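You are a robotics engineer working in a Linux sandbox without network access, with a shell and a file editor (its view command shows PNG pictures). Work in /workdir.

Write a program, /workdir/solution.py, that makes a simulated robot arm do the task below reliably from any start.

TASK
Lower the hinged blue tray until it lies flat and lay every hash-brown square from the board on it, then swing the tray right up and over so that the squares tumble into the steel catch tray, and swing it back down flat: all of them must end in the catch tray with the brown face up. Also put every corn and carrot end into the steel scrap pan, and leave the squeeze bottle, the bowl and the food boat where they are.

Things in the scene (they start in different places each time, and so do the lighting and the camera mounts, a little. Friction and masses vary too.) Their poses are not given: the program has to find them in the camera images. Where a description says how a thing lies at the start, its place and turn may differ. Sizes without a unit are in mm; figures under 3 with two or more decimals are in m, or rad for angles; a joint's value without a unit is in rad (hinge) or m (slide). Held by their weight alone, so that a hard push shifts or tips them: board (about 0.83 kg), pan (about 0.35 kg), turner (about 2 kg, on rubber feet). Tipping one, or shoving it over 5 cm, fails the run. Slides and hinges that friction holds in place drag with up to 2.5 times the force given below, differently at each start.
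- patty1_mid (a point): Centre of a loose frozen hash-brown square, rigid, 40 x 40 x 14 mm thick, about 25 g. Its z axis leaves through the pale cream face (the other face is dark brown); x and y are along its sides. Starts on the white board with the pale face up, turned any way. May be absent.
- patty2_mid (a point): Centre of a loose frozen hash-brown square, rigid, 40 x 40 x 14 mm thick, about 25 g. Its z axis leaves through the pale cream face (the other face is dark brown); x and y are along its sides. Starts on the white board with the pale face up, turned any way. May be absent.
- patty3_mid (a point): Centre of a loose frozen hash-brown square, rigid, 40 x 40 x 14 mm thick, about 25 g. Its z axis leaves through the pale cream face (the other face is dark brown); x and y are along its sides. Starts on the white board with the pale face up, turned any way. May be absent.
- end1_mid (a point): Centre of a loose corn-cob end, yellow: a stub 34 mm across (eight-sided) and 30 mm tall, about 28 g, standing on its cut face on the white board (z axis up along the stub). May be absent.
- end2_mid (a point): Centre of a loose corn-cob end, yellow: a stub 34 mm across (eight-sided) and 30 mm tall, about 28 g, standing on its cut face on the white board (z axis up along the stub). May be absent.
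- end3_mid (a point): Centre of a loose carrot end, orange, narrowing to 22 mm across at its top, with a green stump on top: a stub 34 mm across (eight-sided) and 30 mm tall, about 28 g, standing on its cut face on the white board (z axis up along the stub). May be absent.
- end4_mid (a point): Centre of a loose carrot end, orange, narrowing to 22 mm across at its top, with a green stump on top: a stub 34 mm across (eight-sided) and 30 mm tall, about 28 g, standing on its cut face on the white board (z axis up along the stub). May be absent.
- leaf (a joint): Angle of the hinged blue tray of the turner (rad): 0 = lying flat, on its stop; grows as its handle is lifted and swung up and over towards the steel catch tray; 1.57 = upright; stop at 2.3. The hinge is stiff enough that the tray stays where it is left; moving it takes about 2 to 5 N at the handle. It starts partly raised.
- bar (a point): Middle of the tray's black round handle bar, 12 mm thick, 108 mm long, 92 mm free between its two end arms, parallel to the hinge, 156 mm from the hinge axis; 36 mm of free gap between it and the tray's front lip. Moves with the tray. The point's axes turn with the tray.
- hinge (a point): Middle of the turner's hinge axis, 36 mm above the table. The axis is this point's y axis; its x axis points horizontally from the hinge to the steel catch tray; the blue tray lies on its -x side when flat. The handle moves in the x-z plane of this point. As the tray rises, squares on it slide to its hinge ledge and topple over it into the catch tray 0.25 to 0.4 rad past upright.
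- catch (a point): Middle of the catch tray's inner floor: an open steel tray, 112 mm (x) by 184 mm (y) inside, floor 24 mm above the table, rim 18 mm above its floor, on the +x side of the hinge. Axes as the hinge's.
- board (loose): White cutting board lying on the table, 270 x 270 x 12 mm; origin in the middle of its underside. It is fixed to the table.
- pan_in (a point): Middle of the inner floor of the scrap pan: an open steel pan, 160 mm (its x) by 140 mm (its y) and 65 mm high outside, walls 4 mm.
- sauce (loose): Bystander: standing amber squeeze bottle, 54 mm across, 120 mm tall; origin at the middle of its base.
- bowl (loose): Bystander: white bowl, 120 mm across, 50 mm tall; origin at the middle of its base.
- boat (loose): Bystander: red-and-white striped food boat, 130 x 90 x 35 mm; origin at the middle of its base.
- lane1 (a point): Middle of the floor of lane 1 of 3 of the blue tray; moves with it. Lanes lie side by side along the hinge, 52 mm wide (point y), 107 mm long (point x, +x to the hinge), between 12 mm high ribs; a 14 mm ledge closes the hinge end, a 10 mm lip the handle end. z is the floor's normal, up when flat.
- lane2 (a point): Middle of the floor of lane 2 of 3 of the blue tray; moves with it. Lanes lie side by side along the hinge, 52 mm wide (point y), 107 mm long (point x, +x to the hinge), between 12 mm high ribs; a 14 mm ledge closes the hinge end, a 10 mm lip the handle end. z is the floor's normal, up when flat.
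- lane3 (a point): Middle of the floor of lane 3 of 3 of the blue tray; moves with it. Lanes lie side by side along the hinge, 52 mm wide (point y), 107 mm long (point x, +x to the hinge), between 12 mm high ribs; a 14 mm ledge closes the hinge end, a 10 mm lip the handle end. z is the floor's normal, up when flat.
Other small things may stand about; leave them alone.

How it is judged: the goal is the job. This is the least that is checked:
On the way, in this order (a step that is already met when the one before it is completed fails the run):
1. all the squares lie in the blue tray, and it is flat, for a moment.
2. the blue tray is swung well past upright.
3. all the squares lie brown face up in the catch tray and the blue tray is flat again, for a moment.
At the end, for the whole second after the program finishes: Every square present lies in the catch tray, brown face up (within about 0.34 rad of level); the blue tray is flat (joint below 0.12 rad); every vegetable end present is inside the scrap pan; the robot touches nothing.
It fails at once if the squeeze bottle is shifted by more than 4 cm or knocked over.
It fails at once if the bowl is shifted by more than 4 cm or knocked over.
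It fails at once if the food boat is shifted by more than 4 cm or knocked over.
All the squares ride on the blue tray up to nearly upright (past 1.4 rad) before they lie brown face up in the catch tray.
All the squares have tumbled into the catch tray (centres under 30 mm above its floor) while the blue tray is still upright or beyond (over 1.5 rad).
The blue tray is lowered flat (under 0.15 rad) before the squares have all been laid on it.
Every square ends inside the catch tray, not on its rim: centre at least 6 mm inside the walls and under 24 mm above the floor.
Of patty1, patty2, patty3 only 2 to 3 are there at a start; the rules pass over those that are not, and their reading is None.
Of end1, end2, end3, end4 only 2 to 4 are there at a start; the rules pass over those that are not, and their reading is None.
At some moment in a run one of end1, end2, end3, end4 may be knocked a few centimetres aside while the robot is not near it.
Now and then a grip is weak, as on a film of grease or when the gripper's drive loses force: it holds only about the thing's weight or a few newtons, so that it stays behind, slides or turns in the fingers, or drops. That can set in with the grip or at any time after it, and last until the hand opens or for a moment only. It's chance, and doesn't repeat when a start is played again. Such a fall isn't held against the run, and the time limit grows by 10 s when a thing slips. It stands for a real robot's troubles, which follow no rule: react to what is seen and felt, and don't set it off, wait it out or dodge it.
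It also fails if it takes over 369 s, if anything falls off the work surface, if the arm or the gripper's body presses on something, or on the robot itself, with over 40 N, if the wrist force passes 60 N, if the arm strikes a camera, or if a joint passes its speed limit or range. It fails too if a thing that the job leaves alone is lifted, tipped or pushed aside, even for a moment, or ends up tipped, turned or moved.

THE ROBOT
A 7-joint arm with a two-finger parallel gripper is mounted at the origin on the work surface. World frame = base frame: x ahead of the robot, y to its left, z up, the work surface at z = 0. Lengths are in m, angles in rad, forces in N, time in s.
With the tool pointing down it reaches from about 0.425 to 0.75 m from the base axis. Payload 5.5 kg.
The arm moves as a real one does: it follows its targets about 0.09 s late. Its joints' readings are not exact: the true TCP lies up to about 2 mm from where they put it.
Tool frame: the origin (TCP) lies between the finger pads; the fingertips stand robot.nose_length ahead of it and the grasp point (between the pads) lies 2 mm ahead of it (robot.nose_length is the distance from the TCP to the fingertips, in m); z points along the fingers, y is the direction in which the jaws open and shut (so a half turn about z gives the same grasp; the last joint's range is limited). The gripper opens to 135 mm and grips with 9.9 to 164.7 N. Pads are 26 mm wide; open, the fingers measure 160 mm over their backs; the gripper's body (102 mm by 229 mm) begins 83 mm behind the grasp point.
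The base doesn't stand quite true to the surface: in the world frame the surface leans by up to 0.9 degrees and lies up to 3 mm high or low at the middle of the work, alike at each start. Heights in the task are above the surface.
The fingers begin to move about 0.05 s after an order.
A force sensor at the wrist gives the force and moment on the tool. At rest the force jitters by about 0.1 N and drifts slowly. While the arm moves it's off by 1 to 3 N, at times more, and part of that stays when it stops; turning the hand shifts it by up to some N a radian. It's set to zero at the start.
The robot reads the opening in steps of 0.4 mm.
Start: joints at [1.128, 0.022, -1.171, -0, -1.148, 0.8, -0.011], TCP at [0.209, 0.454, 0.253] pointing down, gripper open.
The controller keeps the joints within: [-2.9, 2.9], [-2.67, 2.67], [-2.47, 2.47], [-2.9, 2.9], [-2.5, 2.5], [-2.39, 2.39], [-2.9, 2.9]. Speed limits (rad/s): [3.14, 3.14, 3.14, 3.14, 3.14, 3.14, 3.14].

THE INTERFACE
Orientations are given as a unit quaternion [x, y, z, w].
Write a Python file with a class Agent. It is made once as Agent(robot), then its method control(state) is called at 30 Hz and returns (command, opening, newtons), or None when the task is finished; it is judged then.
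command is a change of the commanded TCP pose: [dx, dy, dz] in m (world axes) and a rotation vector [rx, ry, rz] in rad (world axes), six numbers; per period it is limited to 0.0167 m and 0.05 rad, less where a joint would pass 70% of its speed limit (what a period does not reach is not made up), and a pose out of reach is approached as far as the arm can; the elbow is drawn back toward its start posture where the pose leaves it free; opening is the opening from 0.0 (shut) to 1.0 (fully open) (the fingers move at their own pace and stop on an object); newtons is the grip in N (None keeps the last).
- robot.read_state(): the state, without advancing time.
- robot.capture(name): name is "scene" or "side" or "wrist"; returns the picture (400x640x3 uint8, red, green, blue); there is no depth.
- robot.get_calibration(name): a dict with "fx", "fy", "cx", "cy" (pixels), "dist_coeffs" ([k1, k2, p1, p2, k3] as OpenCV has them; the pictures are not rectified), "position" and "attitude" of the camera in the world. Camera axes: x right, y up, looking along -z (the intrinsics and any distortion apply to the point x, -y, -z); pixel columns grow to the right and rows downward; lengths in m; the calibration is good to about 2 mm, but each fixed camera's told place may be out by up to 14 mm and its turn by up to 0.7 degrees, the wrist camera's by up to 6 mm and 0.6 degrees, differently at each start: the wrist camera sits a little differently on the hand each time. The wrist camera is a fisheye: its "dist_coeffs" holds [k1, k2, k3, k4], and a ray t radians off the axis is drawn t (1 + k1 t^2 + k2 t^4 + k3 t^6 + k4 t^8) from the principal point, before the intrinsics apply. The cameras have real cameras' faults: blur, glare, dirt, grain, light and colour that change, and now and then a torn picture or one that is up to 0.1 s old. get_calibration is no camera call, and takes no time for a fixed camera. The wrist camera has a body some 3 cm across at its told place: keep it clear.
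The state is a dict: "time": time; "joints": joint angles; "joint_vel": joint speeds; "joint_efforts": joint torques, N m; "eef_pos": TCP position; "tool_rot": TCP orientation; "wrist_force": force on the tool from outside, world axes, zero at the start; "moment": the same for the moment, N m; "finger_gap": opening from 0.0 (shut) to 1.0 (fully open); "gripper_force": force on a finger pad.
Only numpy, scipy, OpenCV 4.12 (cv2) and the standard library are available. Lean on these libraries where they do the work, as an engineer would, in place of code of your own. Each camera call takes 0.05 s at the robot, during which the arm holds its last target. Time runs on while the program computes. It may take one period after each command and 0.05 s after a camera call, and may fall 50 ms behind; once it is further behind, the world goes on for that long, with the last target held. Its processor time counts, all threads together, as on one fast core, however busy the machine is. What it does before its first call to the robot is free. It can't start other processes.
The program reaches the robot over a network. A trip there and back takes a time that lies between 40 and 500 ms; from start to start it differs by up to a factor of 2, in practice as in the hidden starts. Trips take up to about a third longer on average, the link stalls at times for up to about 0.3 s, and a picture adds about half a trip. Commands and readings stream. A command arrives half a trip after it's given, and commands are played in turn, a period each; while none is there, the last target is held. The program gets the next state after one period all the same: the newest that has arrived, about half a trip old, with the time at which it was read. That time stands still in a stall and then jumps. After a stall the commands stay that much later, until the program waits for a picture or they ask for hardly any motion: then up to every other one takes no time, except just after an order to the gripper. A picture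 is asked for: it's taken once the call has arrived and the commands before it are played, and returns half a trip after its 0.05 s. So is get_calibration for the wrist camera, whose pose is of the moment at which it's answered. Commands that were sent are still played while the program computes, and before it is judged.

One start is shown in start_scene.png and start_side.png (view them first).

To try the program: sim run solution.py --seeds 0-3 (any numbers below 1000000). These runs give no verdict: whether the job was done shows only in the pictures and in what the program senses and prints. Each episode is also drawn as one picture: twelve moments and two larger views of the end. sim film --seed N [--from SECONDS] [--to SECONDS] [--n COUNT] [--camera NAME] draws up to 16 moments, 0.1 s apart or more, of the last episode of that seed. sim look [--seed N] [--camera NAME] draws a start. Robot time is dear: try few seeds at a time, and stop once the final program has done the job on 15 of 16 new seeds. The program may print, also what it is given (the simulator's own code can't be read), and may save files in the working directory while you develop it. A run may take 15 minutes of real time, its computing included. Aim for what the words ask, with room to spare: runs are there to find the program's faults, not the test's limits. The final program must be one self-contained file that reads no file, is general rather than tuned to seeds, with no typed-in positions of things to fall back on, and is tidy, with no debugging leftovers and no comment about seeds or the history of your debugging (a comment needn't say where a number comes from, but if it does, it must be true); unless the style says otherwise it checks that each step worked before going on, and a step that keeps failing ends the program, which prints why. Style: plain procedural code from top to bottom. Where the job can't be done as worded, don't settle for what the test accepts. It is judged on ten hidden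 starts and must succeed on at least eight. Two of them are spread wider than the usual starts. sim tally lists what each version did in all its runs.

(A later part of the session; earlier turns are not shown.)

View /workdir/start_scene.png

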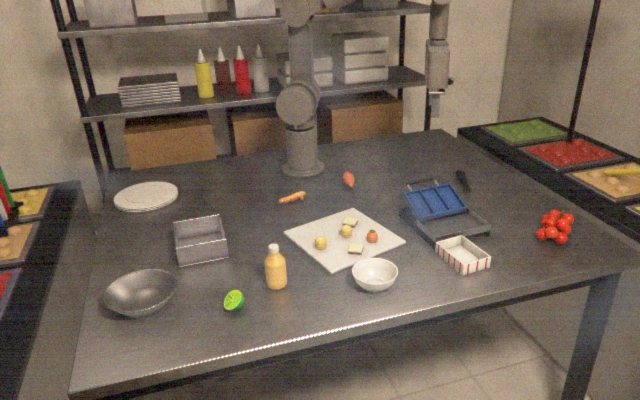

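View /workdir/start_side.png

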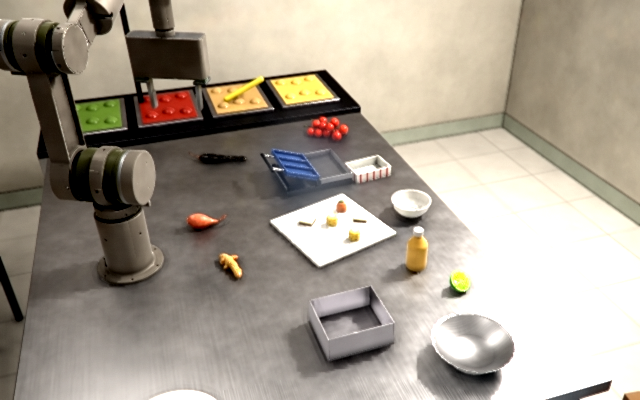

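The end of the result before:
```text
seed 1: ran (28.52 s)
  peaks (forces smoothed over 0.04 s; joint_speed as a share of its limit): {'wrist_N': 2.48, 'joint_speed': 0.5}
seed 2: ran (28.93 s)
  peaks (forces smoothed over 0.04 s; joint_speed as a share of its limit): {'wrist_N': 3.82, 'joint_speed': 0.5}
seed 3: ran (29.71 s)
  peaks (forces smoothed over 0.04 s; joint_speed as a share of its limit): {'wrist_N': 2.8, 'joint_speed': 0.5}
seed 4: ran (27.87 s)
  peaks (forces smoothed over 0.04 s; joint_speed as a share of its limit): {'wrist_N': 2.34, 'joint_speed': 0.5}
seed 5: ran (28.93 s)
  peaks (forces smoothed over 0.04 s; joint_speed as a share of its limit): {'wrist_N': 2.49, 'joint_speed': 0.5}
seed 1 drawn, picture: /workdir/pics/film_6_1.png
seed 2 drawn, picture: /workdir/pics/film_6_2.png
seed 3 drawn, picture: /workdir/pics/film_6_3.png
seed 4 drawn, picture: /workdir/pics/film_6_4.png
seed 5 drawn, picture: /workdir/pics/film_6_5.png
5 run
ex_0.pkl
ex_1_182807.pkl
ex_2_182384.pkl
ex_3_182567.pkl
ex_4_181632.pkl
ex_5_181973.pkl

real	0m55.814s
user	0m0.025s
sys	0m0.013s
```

```bash
cd /workdir; for i in 1 2 3 4 5; do mv data/ex_${i}_*.pkl data/ex_$i.pkl; done; python3 -c "
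import cv2,numpy as np,pickle
from scipy.spatial.transform import Rotation as R
rows=[]
for k in range(1,6):
  log,sh=pickle.load(open(f'data/ex_{k}.pkl','rb'))
  n,i,c,st=sh[2];T=R.from_quat(st['tool_rot']); print(T.inv().apply(c['position']-st['eef_pos']),(T.inv()*R.from_quat(c['attitude'])).as_rotvec(),c['fx'],c['cx'],c['dist_coeffs'])
  im=[s[1][:290,:,::-1] for s in sh if s[0]=='wrist'][1:]
  rows.append(np.hstack([im[j] for j in (0,3,5)]))
cv2.imwrite('m.png',np.vstack(rows))
"
```

View /workdir/m.png

```text
[ 0.08134286  0.00399794 -0.1808422 ] [2.08055529 2.08158126 0.27463541] 213.0 319.5 [-0.0129 -0.0052  0.      0.    ]
[ 0.08133794  0.00400033 -0.18084096] [2.08055502 2.08157798 0.27463511] 213.0 319.5 [-0.0129 -0.0052  0.      0.    ]
[ 0.08134876  0.00400589 -0.18083657] [2.08055043 2.08157927 0.27464025] 213.0 319.5 [-0.0129 -0.0052  0.      0.    ]
[ 0.08134106  0.00400157 -0.18084019] [2.08055568 2.08157869 0.27463243] 213.0 319.5 [-0.0129 -0.0052  0.      0.    ]
[ 0.08134986  0.00400331 -0.18084005] [2.08055371 2.08157556 0.27463887] 213.0 319.5 [-0.0129 -0.0052  0.      0.    ]
```

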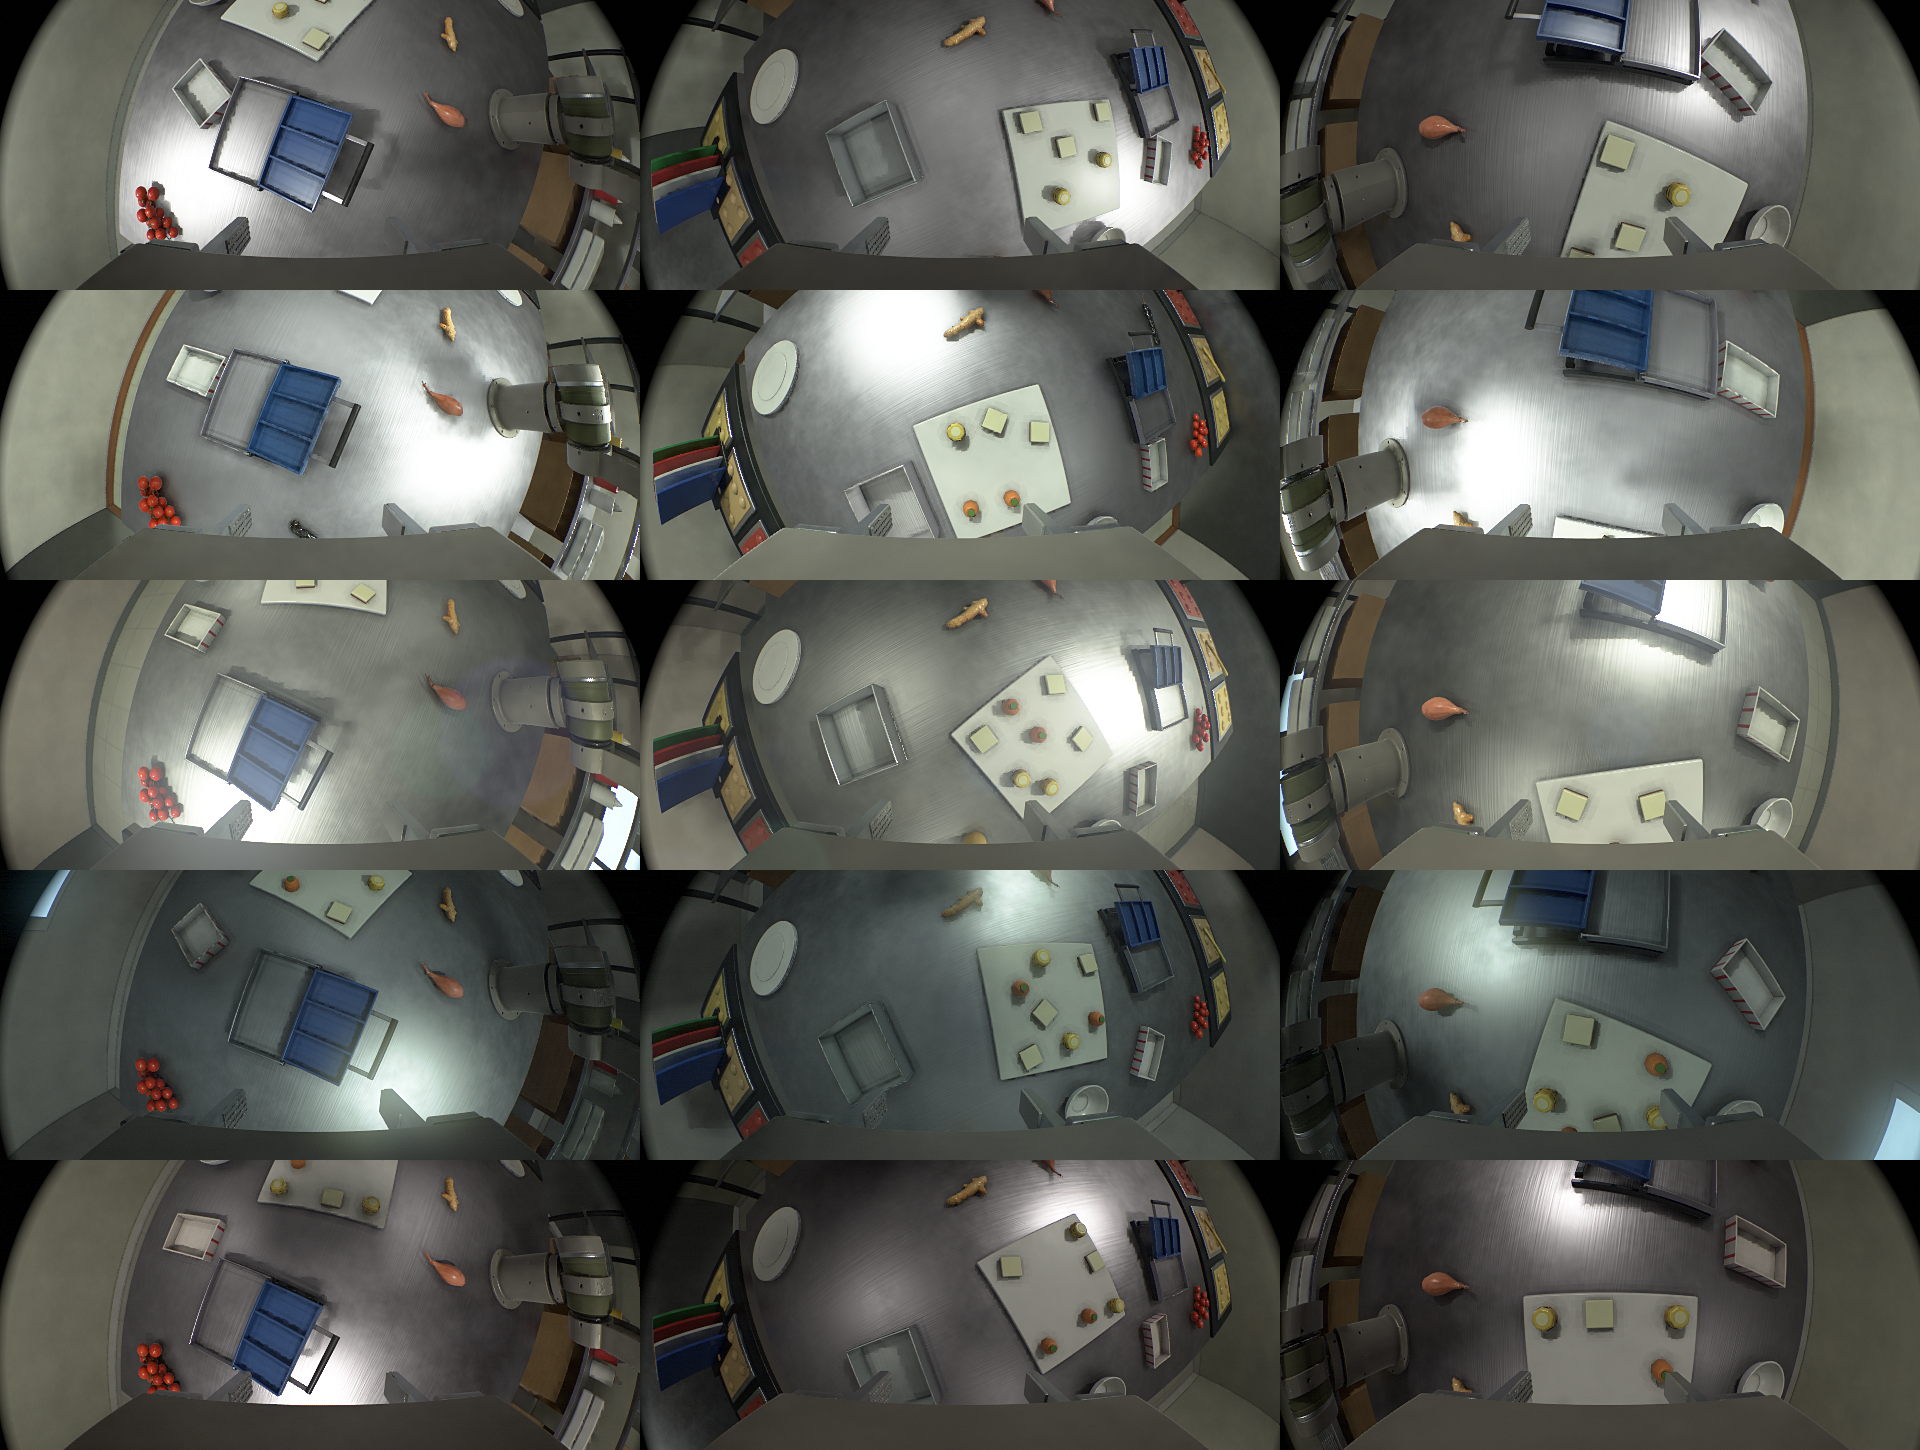

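```bash
cd /workdir; cat > p0.py <<'E'
import cv2,numpy as np,pickle
from scipy.spatial.transform import Rotation as Rot
K=np.array([[213,0,319.5],[0,213.1,199.5],[0,0,1.]]);D=np.array([-0.0129,-0.0052,0,0])
def load(k):
    log,sh=pickle.load(open(f'data/ex_{k}.pkl','rb'))
    return [dict(im=i,R=Rot.from_quat(c['attitude']).as_matrix()@np.diag([1,-1,-1]),p=c['position'],st=st) for n,i,c,st in sh if n=='wrist']
def proj(v,P):
    c=(P.reshape(-1,3)-v['p'])@v['R']
    return cv2.fisheye.distortPoints((c[:,:2]/np.maximum(c[:,2:],1e-3))[None],K,D)[0].reshape(P.shape[:-1]+(2,))
M=np.zeros((400,640),np.uint8);cv2.circle(M,(320,200),270,255,-1)
cv2.fillPoly(M,[np.array([(0,330),(120,232),(205,232),(235,205),(268,205),(268,248),(372,248),(372,205),(405,205),(440,232),(520,228),(640,330),(640,400),(0,400)])],0)
def ortho(v,z,im,res=.002):
    x,y=np.meshgrid(np.arange(.2,.95,res),np.arange(-.55,.65,res),indexing='ij')
    uv=proj(v,np.stack([x,y,x*0+z],-1)).astype('f4')
    return cv2.remap(im,uv,None,cv2.INTER_LINEAR),cv2.remap(M,uv,None,cv2.INTER_NEAREST)>0
if __name__=='__main__':
    import warnings;warnings.simplefilter('ignore')
    rows=[]
    for k in range(1,6):
        V=load(k);r=[]
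        for z in (.026,.065):
            O=[ortho(v,z,v['im']) for v in V]
            A=np.array([np.where(m[...,None],o,np.nan) for o,m in O],'f4')
            r.append(np.nan_to_num(np.nanmedian(A,0)))
        G=[]
        for o,m in O:
            g=np.log(o.mean(2)+10).astype('f4');e=np.hypot(cv2.Sobel(g,-1,1,0),cv2.Sobel(g,-1,0,1));G.append(np.where(m,np.minimum(e,.8),np.nan))
        r.append(np.nan_to_num(np.nanmean(G,0))[...,None]*[350,350,350])
        rows.append(np.hstack(r))
    cv2.imwrite('m.png',np.vstack(rows)[:,:,::-1])
E
python3 p0.py
```

View /workdir/m.png

```text
[ WARN:0@5.553] global loadsave.cpp:1063 imwrite_ Unsupported depth image for selected encoder is fallbacked to CV_8U.
```

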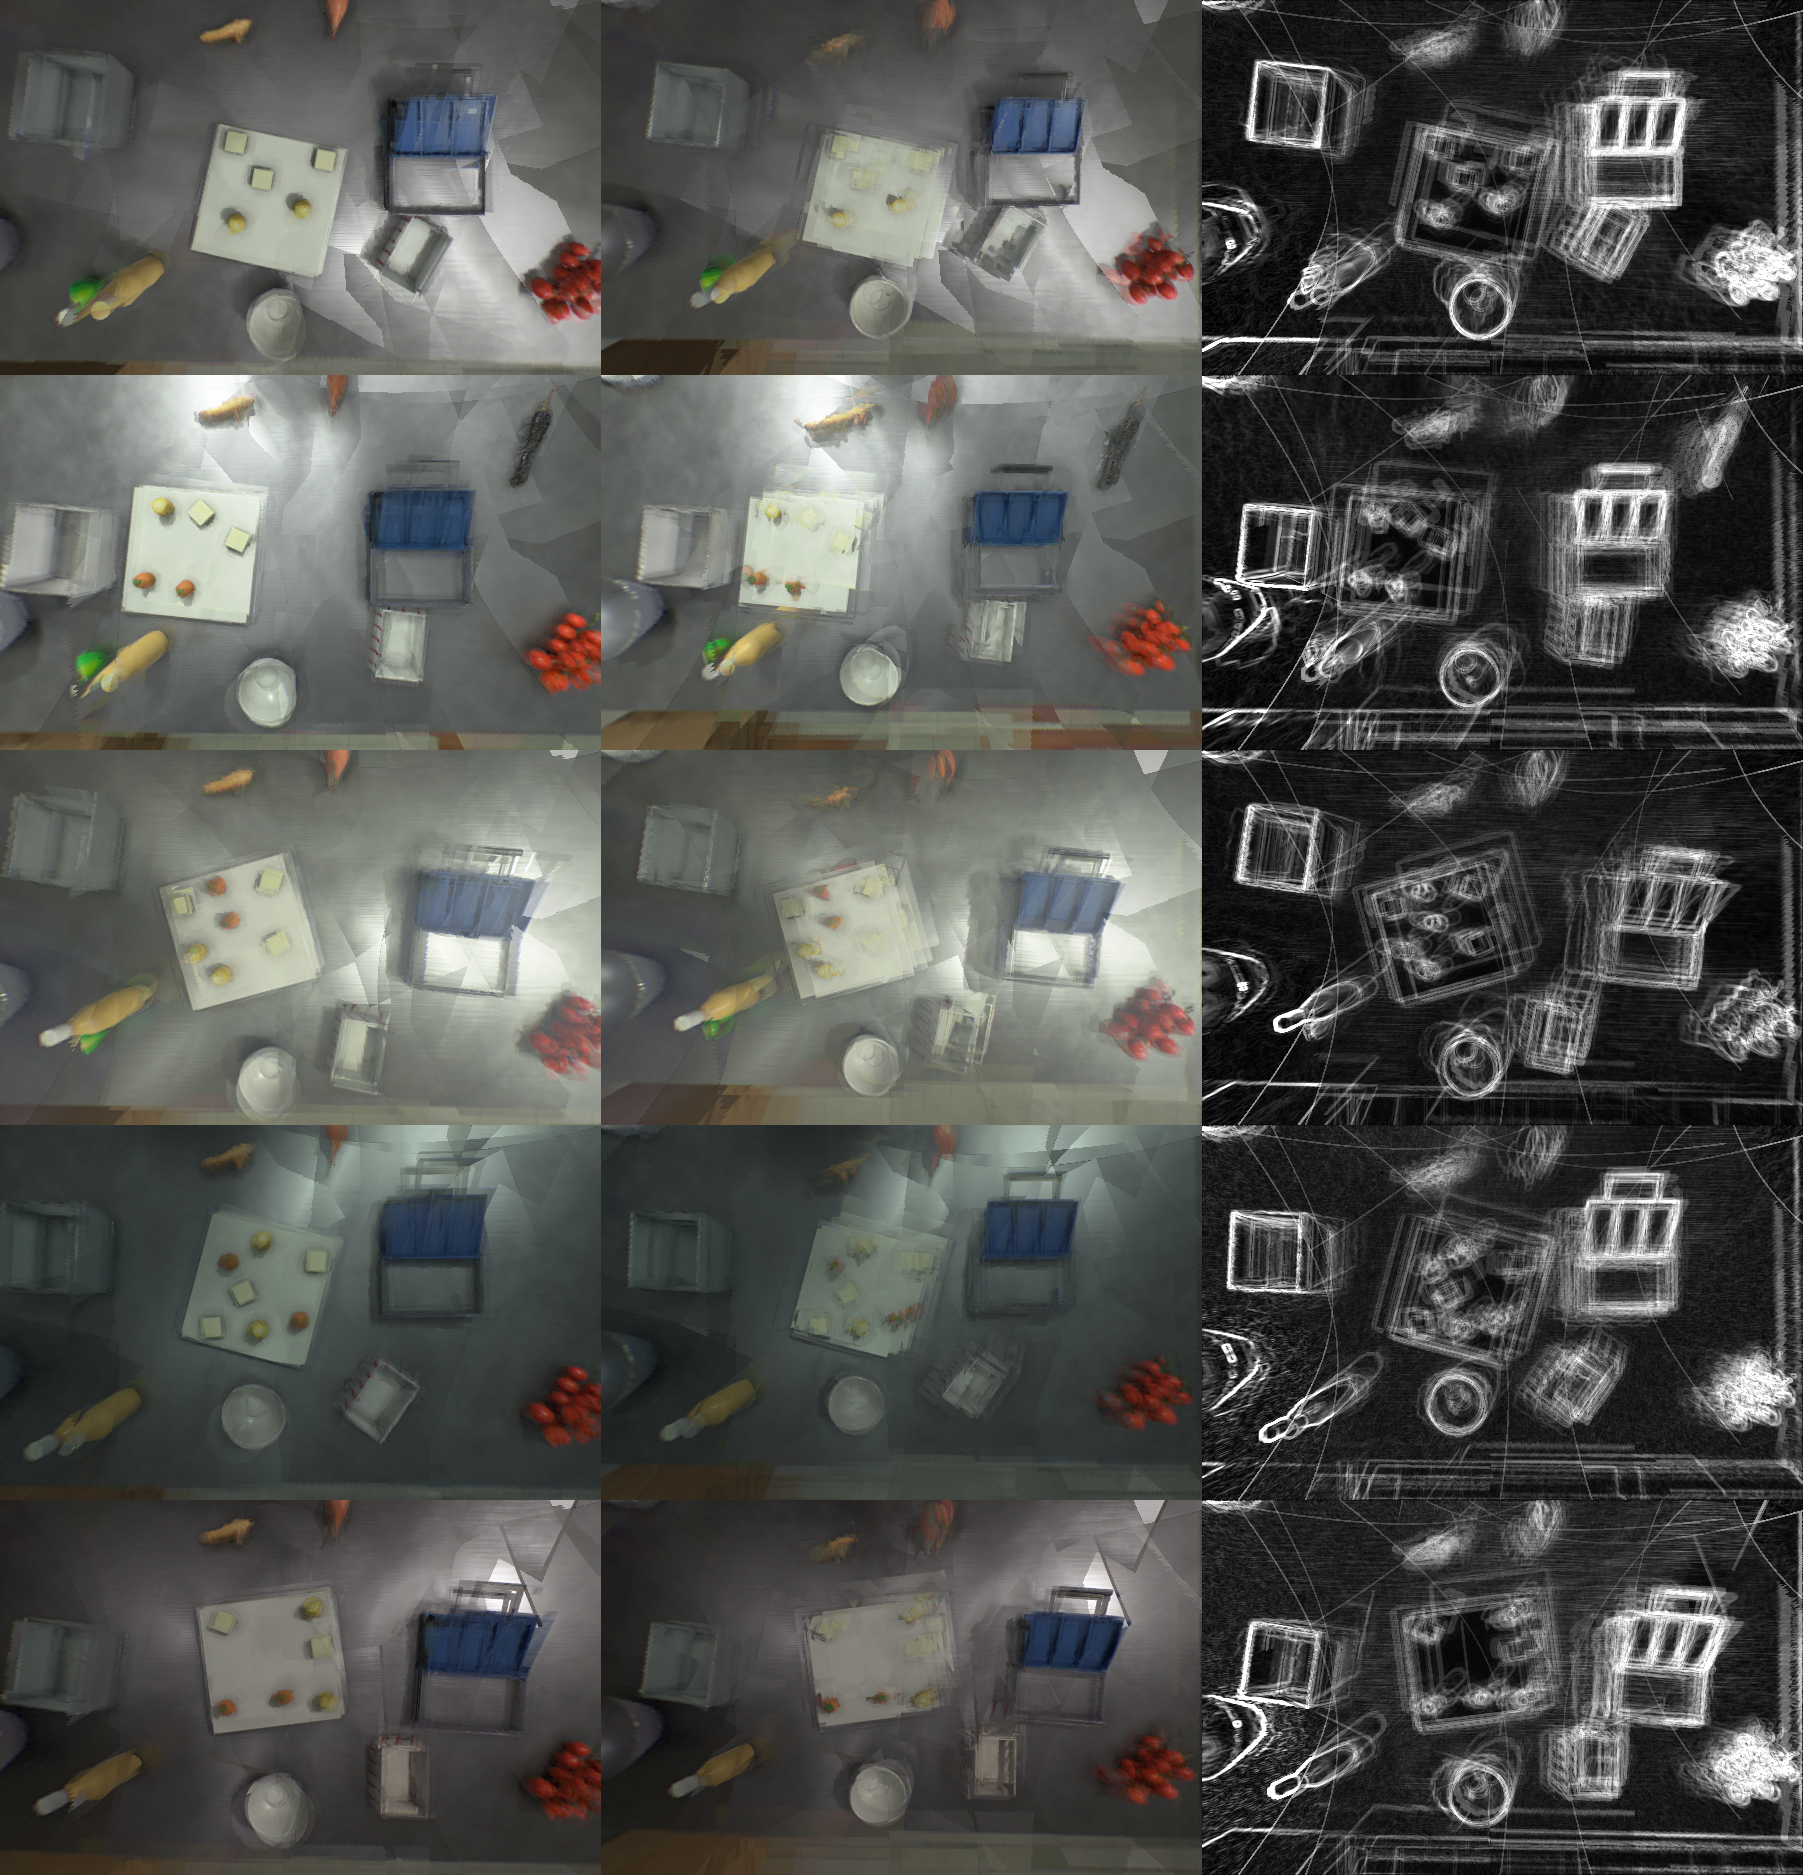

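```bash
cd /workdir; cat > p1.py <<'E'
from p0 import *
rows=[]
for k,j in [(0,6),(0,5),(1,9),(2,9),(3,9),(4,9),(5,9)]:
    v=load(k)[j]; im=v['im'].astype('f4'); L=np.log(im+8)
    y=(L[...,0]+L[...,1])/2-L[...,2]
    c=(slice(40,250),slice(180,460))
    y=y[c]; y=y-np.median(y)
    r=(L[...,0]-L[...,1])[c]; r=r-np.median(r)
    rows.append(cv2.resize(np.hstack([im[c],np.clip(100+y*600,0,255)[...,None]*[1,1,1],np.clip(100+r*600,0,255)[...,None]*[1,1,1]]).astype('u1'),None,fx=1.7,fy=1.7,interpolation=cv2.INTER_CUBIC))
cv2.imwrite('m.png',np.vstack(rows[:4])[:,:,::-1]);cv2.imwrite('m2.png',np.vstack(rows[4:])[:,:,::-1])
E
python3 p1.py
```

View /workdir/m.png

View /workdir/m2.png

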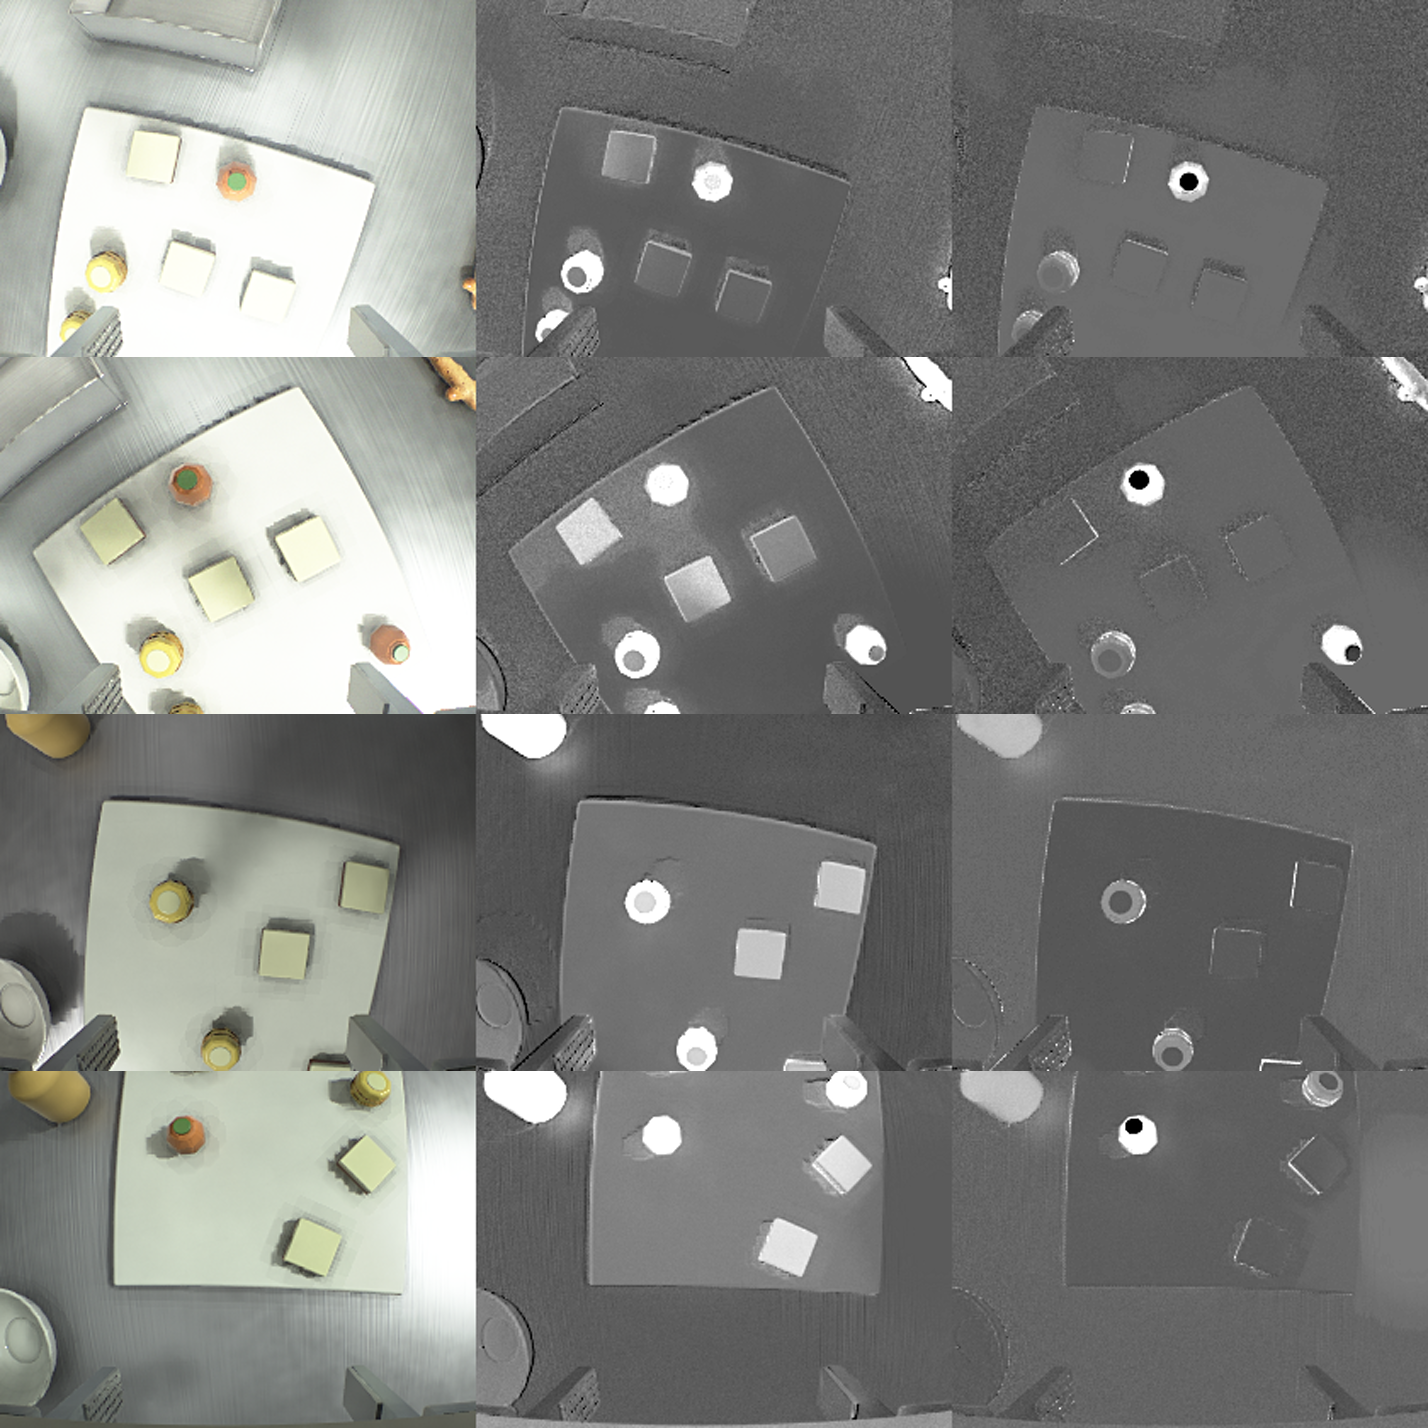

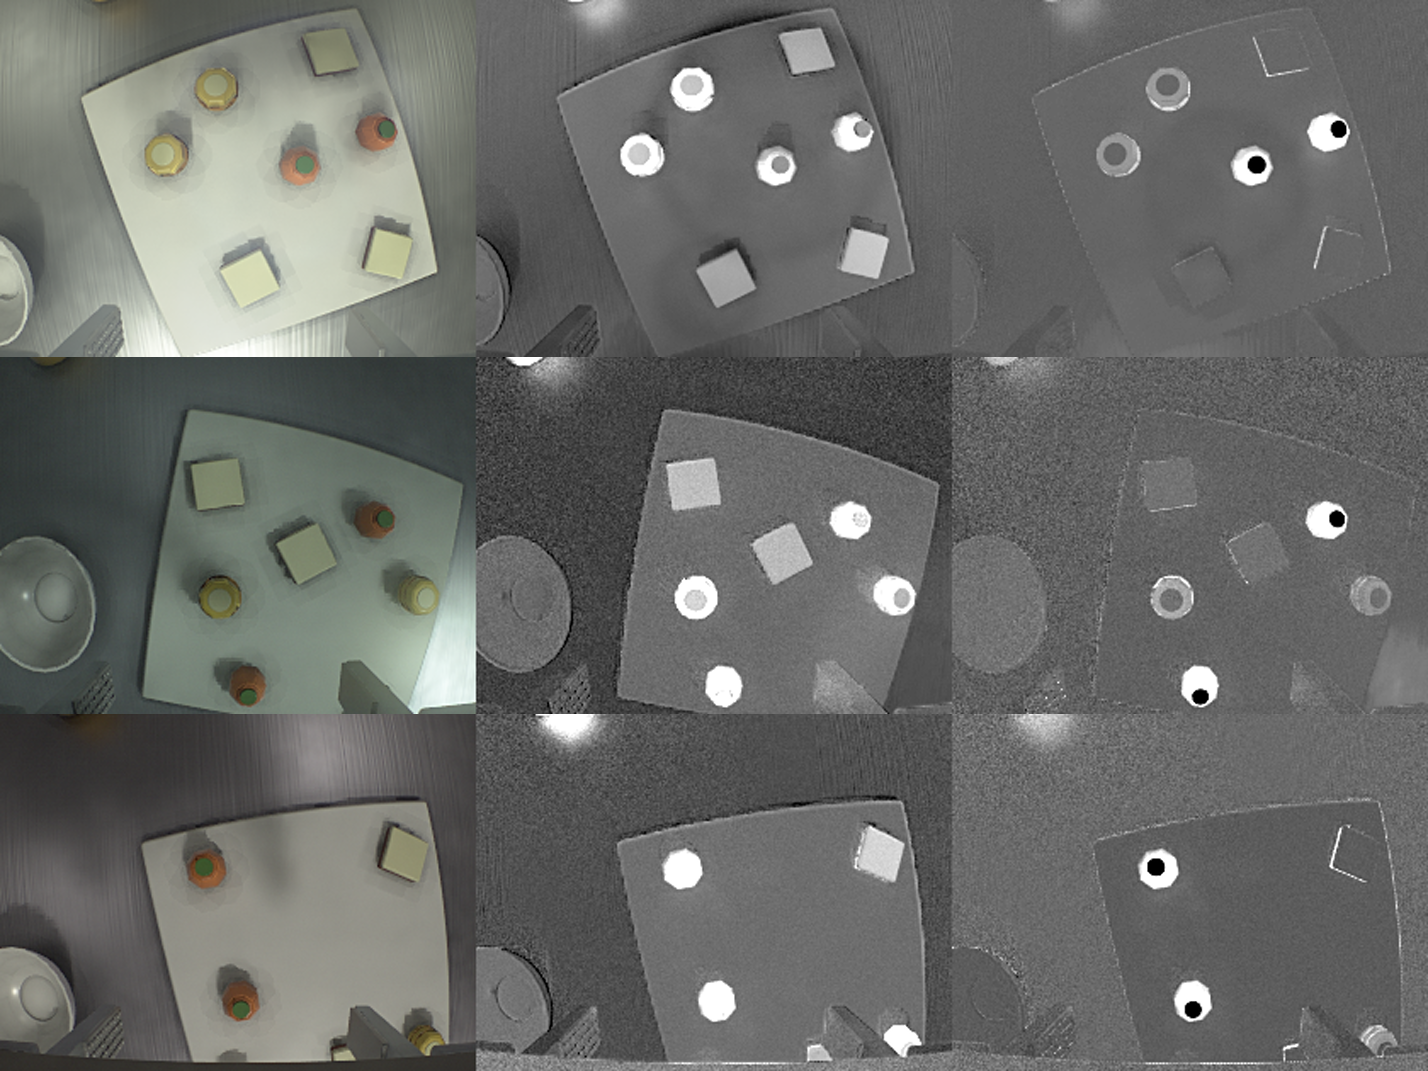

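```bash
cd /workdir; cat > vis.py <<'E'
import cv2
import numpy as np
from scipy.optimize import least_squares
from scipy.spatial.transform import Rotation

cv2.setNumThreads(1)

BOARD_SIDE, BOARD_TOP = 0.270, 0.012
PAN_RIM, PAN_TOP = (0.156, 0.136), 0.065
SQUARE_SIDE, SQUARE_THICK = 0.040, 0.014
HINGE_HEIGHT, BAR_ARM = 0.036, 0.156
TRAY_BOX = [(-0.114, 0.0), (-0.086, 0.086), (-0.004, 0.012)]

# Part of the wrist picture that the open hand covers.
HAND_OUTLINE = [(0, 330), (120, 232), (205, 232), (235, 205), (268, 205), (268, 248), (372, 248),
                (372, 205), (405, 205), (440, 232), (520, 228), (640, 330), (640, 400), (0, 400)]
CLEAR = cv2.circle(np.zeros((400, 640), np.float32), (320, 200), 270, 1.0, -1)
cv2.fillPoly(CLEAR, [np.array(HAND_OUTLINE)], 0.0)

camera = {}


def turn_z(angle):
    c, s = np.cos(angle), np.sin(angle)
    return np.array([[c, -s, 0], [s, c, 0], [0, 0, 1]])


def box(xs, ys, zs):
    return np.array([(x, y, z) for x in xs for y in ys for z in zs])


def on_turner(turner, points):
    return np.asarray(points) @ turn_z(turner[2]).T + (turner[0], turner[1], HINGE_HEIGHT)


def on_tray(turner, points):
    c, s = np.cos(turner[3]), np.sin(turner[3])
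    return on_turner(turner, np.asarray(points) @ np.array([[c, 0, -s], [0, 1, 0], [s, 0, c]]))


def tray_corners(turner):
    return on_tray(turner, box(*TRAY_BOX))


def board_corners(board):
    half = (-BOARD_SIDE / 2, BOARD_SIDE / 2)
    return box(half, half, (0, BOARD_TOP)) @ turn_z(board[2]).T + (board[0], board[1], 0)


def square_corners(square):
    half = (-SQUARE_SIDE / 2, SQUARE_SIDE / 2)
    return box(half, half, (0, SQUARE_THICK)) @ turn_z(square[2]).T + (square[0], square[1], square[3])


def make_view(picture, tool_pos, tool_rot):
    rgb = cv2.GaussianBlur(picture.astype(np.float32), (0, 0), 0.7) + 6
    middle = rgb[20:230:4, 140:500:4].reshape(-1, 3)
    usable = middle[middle.max(1) < max(235, np.percentile(middle.max(1), 20))]
    balance = np.median(usable / usable.mean(1, keepdims=True), 0)
    red, green, blue = cv2.split(rgb / balance)
    log_r, log_g, log_b = np.log(red), np.log(green), np.log(blue)
    return {"pos": tool_pos, "rot": tool_rot, "picture": picture,
            "light": (log_r + log_g + log_b) / 3,
            "yellow": (log_r + log_g) / 2 - log_b,
            "red": log_r - log_g,
            "blue": (blue - (red + green) / 2) / np.median(green[20:230:4, 140:500:4])}


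def mounted(error):
    return (camera["told_pos"] + error[:3], camera["told_rot"] @ cv2.Rodrigues(error[3:6])[0])


def to_camera(view, points, mount=None):
    pos, rot = mount or camera["mount"]
    return ((points - view["pos"]) @ view["rot"] - pos) @ rot


def flatten(points):
    return points[..., :2] / np.maximum(points[..., 2:], 1e-3)


def to_pixels(points):
    flat = flatten(points)
    return cv2.fisheye.distortPoints(flat.reshape(1, -1, 2), camera["K"], camera["D"]).reshape(flat.shape)


def project(view, points):
    return to_pixels(to_camera(view, points))


def eye(view):
    return view["pos"] + view["rot"] @ camera["mount"][0]


def sample(image, pixels):
    grid = np.asarray(pixels, np.float32).reshape(len(pixels), -1, 2)
    return cv2.remap(image, grid, None, cv2.INTER_LINEAR).reshape(pixels.shape[:-1])


def plan_grid(low, high, height, step):
    x, y = np.meshgrid(np.arange(low[0], high[0], step), np.arange(low[1], high[1], step), indexing="ij")
    return np.stack([x, y, np.full_like(x, height)], -1)


def plan_views(views, grid, channel):
    """Each view redrawn on a level grid, with a weight that is 0 where hidden and falls with slant."""
    for view in views:
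        coarse = project(view, cv2.resize(grid, None, fx=0.25, fy=0.25)).astype(np.float32)
        pixels = cv2.resize(coarse, grid.shape[1::-1])
        ray = grid - eye(view)
        steep = ray[..., 2] ** 2 / np.einsum("ijk,ijk->ij", ray, ray)
        seen = cv2.erode((sample(CLEAR, pixels) > 0.99).astype(np.uint8), None)
        yield sample(view[channel], pixels), (seen * steep ** 2).astype(np.float32)


def find_rectangle(views, grid, size, allowed, bright_inside):
    step = grid[1, 0, 0] - grid[0, 0, 0]
    sums, total = np.zeros((5,) + grid.shape[:2], np.float32), 0.05
    for image, weight in plan_views(views, grid, "light"):
        gx, gy = cv2.Sobel(image, -1, 0, 1), cv2.Sobel(image, -1, 1, 0)
        norm = np.sqrt(gx * gx + gy * gy + 0.4 ** 2)
        gx, gy = gx / norm, gy / norm
        sums += weight * np.array([gx, gy, gx * gx - gy * gy, 2 * gx * gy, gx * gx + gy * gy])
        total = total + weight
    maps = [cv2.GaussianBlur(m, (0, 0), 1.0) for m in sums / total]
    best = (-np.inf, None)
    for yaw in np.arange(0, np.pi / 2 if size[0] == size[1] else np.pi, np.radians(3)):
        sides = []
        for side in range(4):
            angle = yaw + side * np.pi / 2
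            c, s = np.cos(angle), np.sin(angle)
            edge = -(c * maps[0] + s * maps[1]) if bright_inside else np.cos(2 * angle) * maps[2] + np.sin(2 * angle) * maps[3]
            reach, length = size[side % 2] / 2 / step, size[1 - side % 2] / 2 / step
            along = np.linspace(-0.9, 0.9, 14) * length
            shifts = np.rint(np.c_[c * reach - s * along, s * reach + c * along]).astype(int)
            pad = np.abs(shifts).max()
            edge = np.pad(edge, pad)
            rows, cols = grid.shape[:2]
            sides.append(sum(edge[pad + i:pad + i + rows, pad + j:pad + j + cols] for i, j in shifts) / len(shifts))
        score = np.where(allowed, np.mean(sides, 0) + np.min(sides, 0), -np.inf)
        index = np.unravel_index(score.argmax(), score.shape)
        if score[index] > best[0]:
            best = (score[index], np.array([*grid[index][:2], yaw]))
    return best


def find_edges(view, corners, channel, reach, contrast):
    """Points on a convex body's outline and the picture edges next to them."""
    local = to_camera(view, corners)
    if local[:, 2].min() < 0.05:
        return None
    hull = cv2.convexHull(flatten(local).astype(np.float32), returnPoints=False)[:, 0]
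    corner_pixels = to_pixels(local)
    mixes, ahead = [], []
    for a, b in zip(hull, np.roll(hull, -1)):
        count = min(int(np.linalg.norm(corner_pixels[a] - corner_pixels[b]) / 3), 16)
        if count >= 3:
            part = np.linspace(0.12, 0.88, count)[:, None]
            unit = np.eye(len(corners))
            mixes.append(unit[a] * (1 - part) + unit[b] * part)
            ahead.append(mixes[-1] + 0.01 * (unit[b] - unit[a]))
    if not mixes:
        return None
    mix = np.vstack(mixes)
    pixels = to_pixels(mix @ local)
    along = to_pixels(np.vstack(ahead) @ local) - pixels
    along /= np.linalg.norm(along, axis=1, keepdims=True)
    normal = along[:, ::-1] * (1, -1)
    offsets = np.arange(-reach - 1, reach + 1.1, 0.5)
    lines = pixels[:, None] + offsets[:, None] * normal[:, None]
    profile = sum(sample(view[channel], lines + k * along[:, None]) for k in (-1, 0, 1)) / 3
    fall = profile[:, :-4] - profile[:, 4:]
    offsets = offsets[2:-2]
    peak = (fall * np.exp(-0.5 * (offsets / reach) ** 2)).argmax(1)
    rows, inner = np.arange(len(peak)), np.clip(peak, 1, len(offsets) - 2)
    before, top, after = fall[rows, inner - 1], fall[rows, inner], fall[rows, inner + 1]
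    found = offsets[inner] + np.clip(0.25 * (before - after) / np.minimum(before - 2 * top + after, -1e-6), -0.5, 0.5)
    seen = sample(CLEAR, lines).min(1) > 0.99
    good = seen & (peak == inner) & (top > contrast)
    return {"view": view, "mix": mix[good], "normal": normal[good], "seen": seen.sum(),
            "pixels": (pixels + found[:, None] * normal)[good]}


def edge_errors(edges, corners, mount=None):
    local = np.vstack([e["mix"] @ to_camera(e["view"], corners, mount) for e in edges])
    return np.sum((to_pixels(local) - np.vstack([e["pixels"] for e in edges])) * np.vstack([e["normal"] for e in edges]), 1)


def all_edges(views, corners, channel, reach, contrast):
    edges = [find_edges(view, corners, channel, reach, contrast) for view in views]
    return [e for e in edges if e and e["seen"]]


def fit_body(views, corners_of, guess, spread, channel, contrast, reaches):
    """Pose whose outline lies on the picture edges, and the share of the outline that does."""
    guess = np.array(guess, float)
    pose = guess
    for reach in reaches:
        edges = all_edges(views, corners_of(pose), channel, reach, contrast)
        if sum(len(e["mix"]) for e in edges) < 10:
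            return guess, 0.0
        pose = least_squares(lambda p: np.r_[edge_errors(edges, corners_of(p)), (p - guess) / spread],
                             pose, loss="soft_l1", f_scale=reach / 6, x_scale=spread, max_nfev=8).x
    return pose, np.sum(np.abs(edge_errors(edges, corners_of(pose))) < 1.2) / sum(e["seen"] for e in edges)


def fused(views, grid, channel):
    images, weights = zip(*plan_views(views, grid, channel))
    return np.sum(np.multiply(images, weights), 0) / (np.sum(weights, 0) + 0.02)


def find_turner(views, grid):
    blue = cv2.GaussianBlur(-fused(views, grid, "yellow"), (0, 0), 2)
    count, labels, stats, centres = cv2.connectedComponentsWithStats((blue > 0.5 * blue.max()).astype(np.uint8))
    cells = grid[labels == 1 + stats[1:, cv2.CC_STAT_AREA].argmax()][:, :2]
    centre = cells.mean(0)
    short_axis = np.linalg.eigh(np.cov(cells.T))[1][:, 0]
    near = sorted(views, key=lambda v: np.linalg.norm(eye(v)[:2] - centre))[:4]
    fits = []
    for axis in (short_axis, -short_axis):
        for leaf in (0.4, 0.9):
            guess = [*(centre + axis * 0.057 * np.cos(leaf)), np.arctan2(axis[1], axis[0]), leaf]
            fits.append(fit_body(near, tray_corners, guess, (0.03, 0.03, 0.3, 0.5), "blue", 0.04, (14, 8, 4)))
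    return max(fits, key=lambda fit: fit[1])
E
cat > t.py <<'E'
from vis import *
import vis,pickle,time
def load(k):
    log,sh=pickle.load(open(f'data/ex_{k}.pkl','rb'))
    V=[]
    for n,i,c,st in sh:
        if n!='wrist': continue
        R=Rotation.from_quat(st['tool_rot']).as_matrix()
        camera.update(K=np.array([[c['fx'],0,c['cx']],[0,c['fy'],c['cy']],[0,0,1]]),D=c['dist_coeffs'],told_pos=(c['position']-st['eef_pos'])@R,told_rot=R.T@Rotation.from_quat(c['attitude']).as_matrix()@np.diag([1,-1,-1]))
        V.append(make_view(i,st['eef_pos'],R))
    camera['mount']=mounted(np.zeros(6))
    return V
np.set_printoptions(precision=4,suppress=True,linewidth=170)
if __name__=='__main__':
  out={}
  for k in range(6):
    V=load(k);t=time.time()
    g=lambda z:plan_grid((.2,-.65),(.9,.65),z,.004)
    T=find_turner(V,g(.07));t1=time.time()
    B=find_rectangle(V,g(.012),(.27,.27),True,True);t2=time.time()
    G=g(.065);al=(np.linalg.norm(G[...,:2]-T[0][:2],axis=2)>.2)&(np.linalg.norm(G[...,:2]-B[1][:2],axis=2)>.18)
    P=find_rectangle(V,G,PAN_RIM,al,False)
    print(k,T,B,P,round(t1-t,2),round(t2-t1,2),round(time.time()-t2,2));out[k]=(T[0],B[1])
  pickle.dump(out,open('coarse.pkl','wb'))
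E
python3 t.py
```

```text
0 (array([ 0.5425,  0.3294, -0.1354,  0.5821]), np.float64(0.6923076923076923)) (np.float64(0.8250483723559906), array([0.532 , 0.03  , 0.1047])) (np.float64(0.7135173842240579), array([ 0.608 , -0.222 ,  1.6755])) 0.12 0.12 0.2
1 (array([0.5054, 0.3212, 0.0096, 0.4119]), np.float64(0.8080357142857143)) (np.float64(0.7640689419782962), array([ 0.6   , -0.014 ,  1.3614])) (np.float64(0.8444329800519778), array([ 0.408 , -0.378 ,  3.0369])) 0.08 0.11 0.2
2 (array([ 0.5408,  0.2859, -0.0046,  0.3188]), np.float64(0.9781659388646288)) (np.float64(0.6005576885762007), array([ 0.556 , -0.178 ,  1.4661])) (np.float64(0.8436840376538584), array([ 0.54  , -0.406 ,  3.0369])) 0.08 0.11 0.2
3 (array([0.4509, 0.3801, 3.0535, 0.399 ]), np.float64(0.4301675977653631)) (np.float64(0.4290433298809224), array([ 0.564 , -0.078 ,  0.2618])) (np.float64(0.7473853429828587), array([ 0.396 , -0.402 ,  2.9845])) 0.11 0.14 0.21
4 (array([0.4599, 0.3086, 0.0029, 0.3549]), np.float64(0.44)) (np.float64(0.5459360077332621), array([ 0.528, -0.034,  1.309])) (np.float64(0.795180725828507), array([ 0.456 , -0.414 ,  1.5184])) 0.09 0.13 0.21
5 (array([ 0.5385,  0.389 , -0.0682,  0.3529]), np.float64(0.7298850574712644)) (np.float64(0.5030238591594592), array([ 0.52  , -0.006 ,  0.1047])) (np.float64(0.8311958534461286), array([ 0.524 , -0.394 ,  2.9845])) 0.09 0.12 0.22
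```

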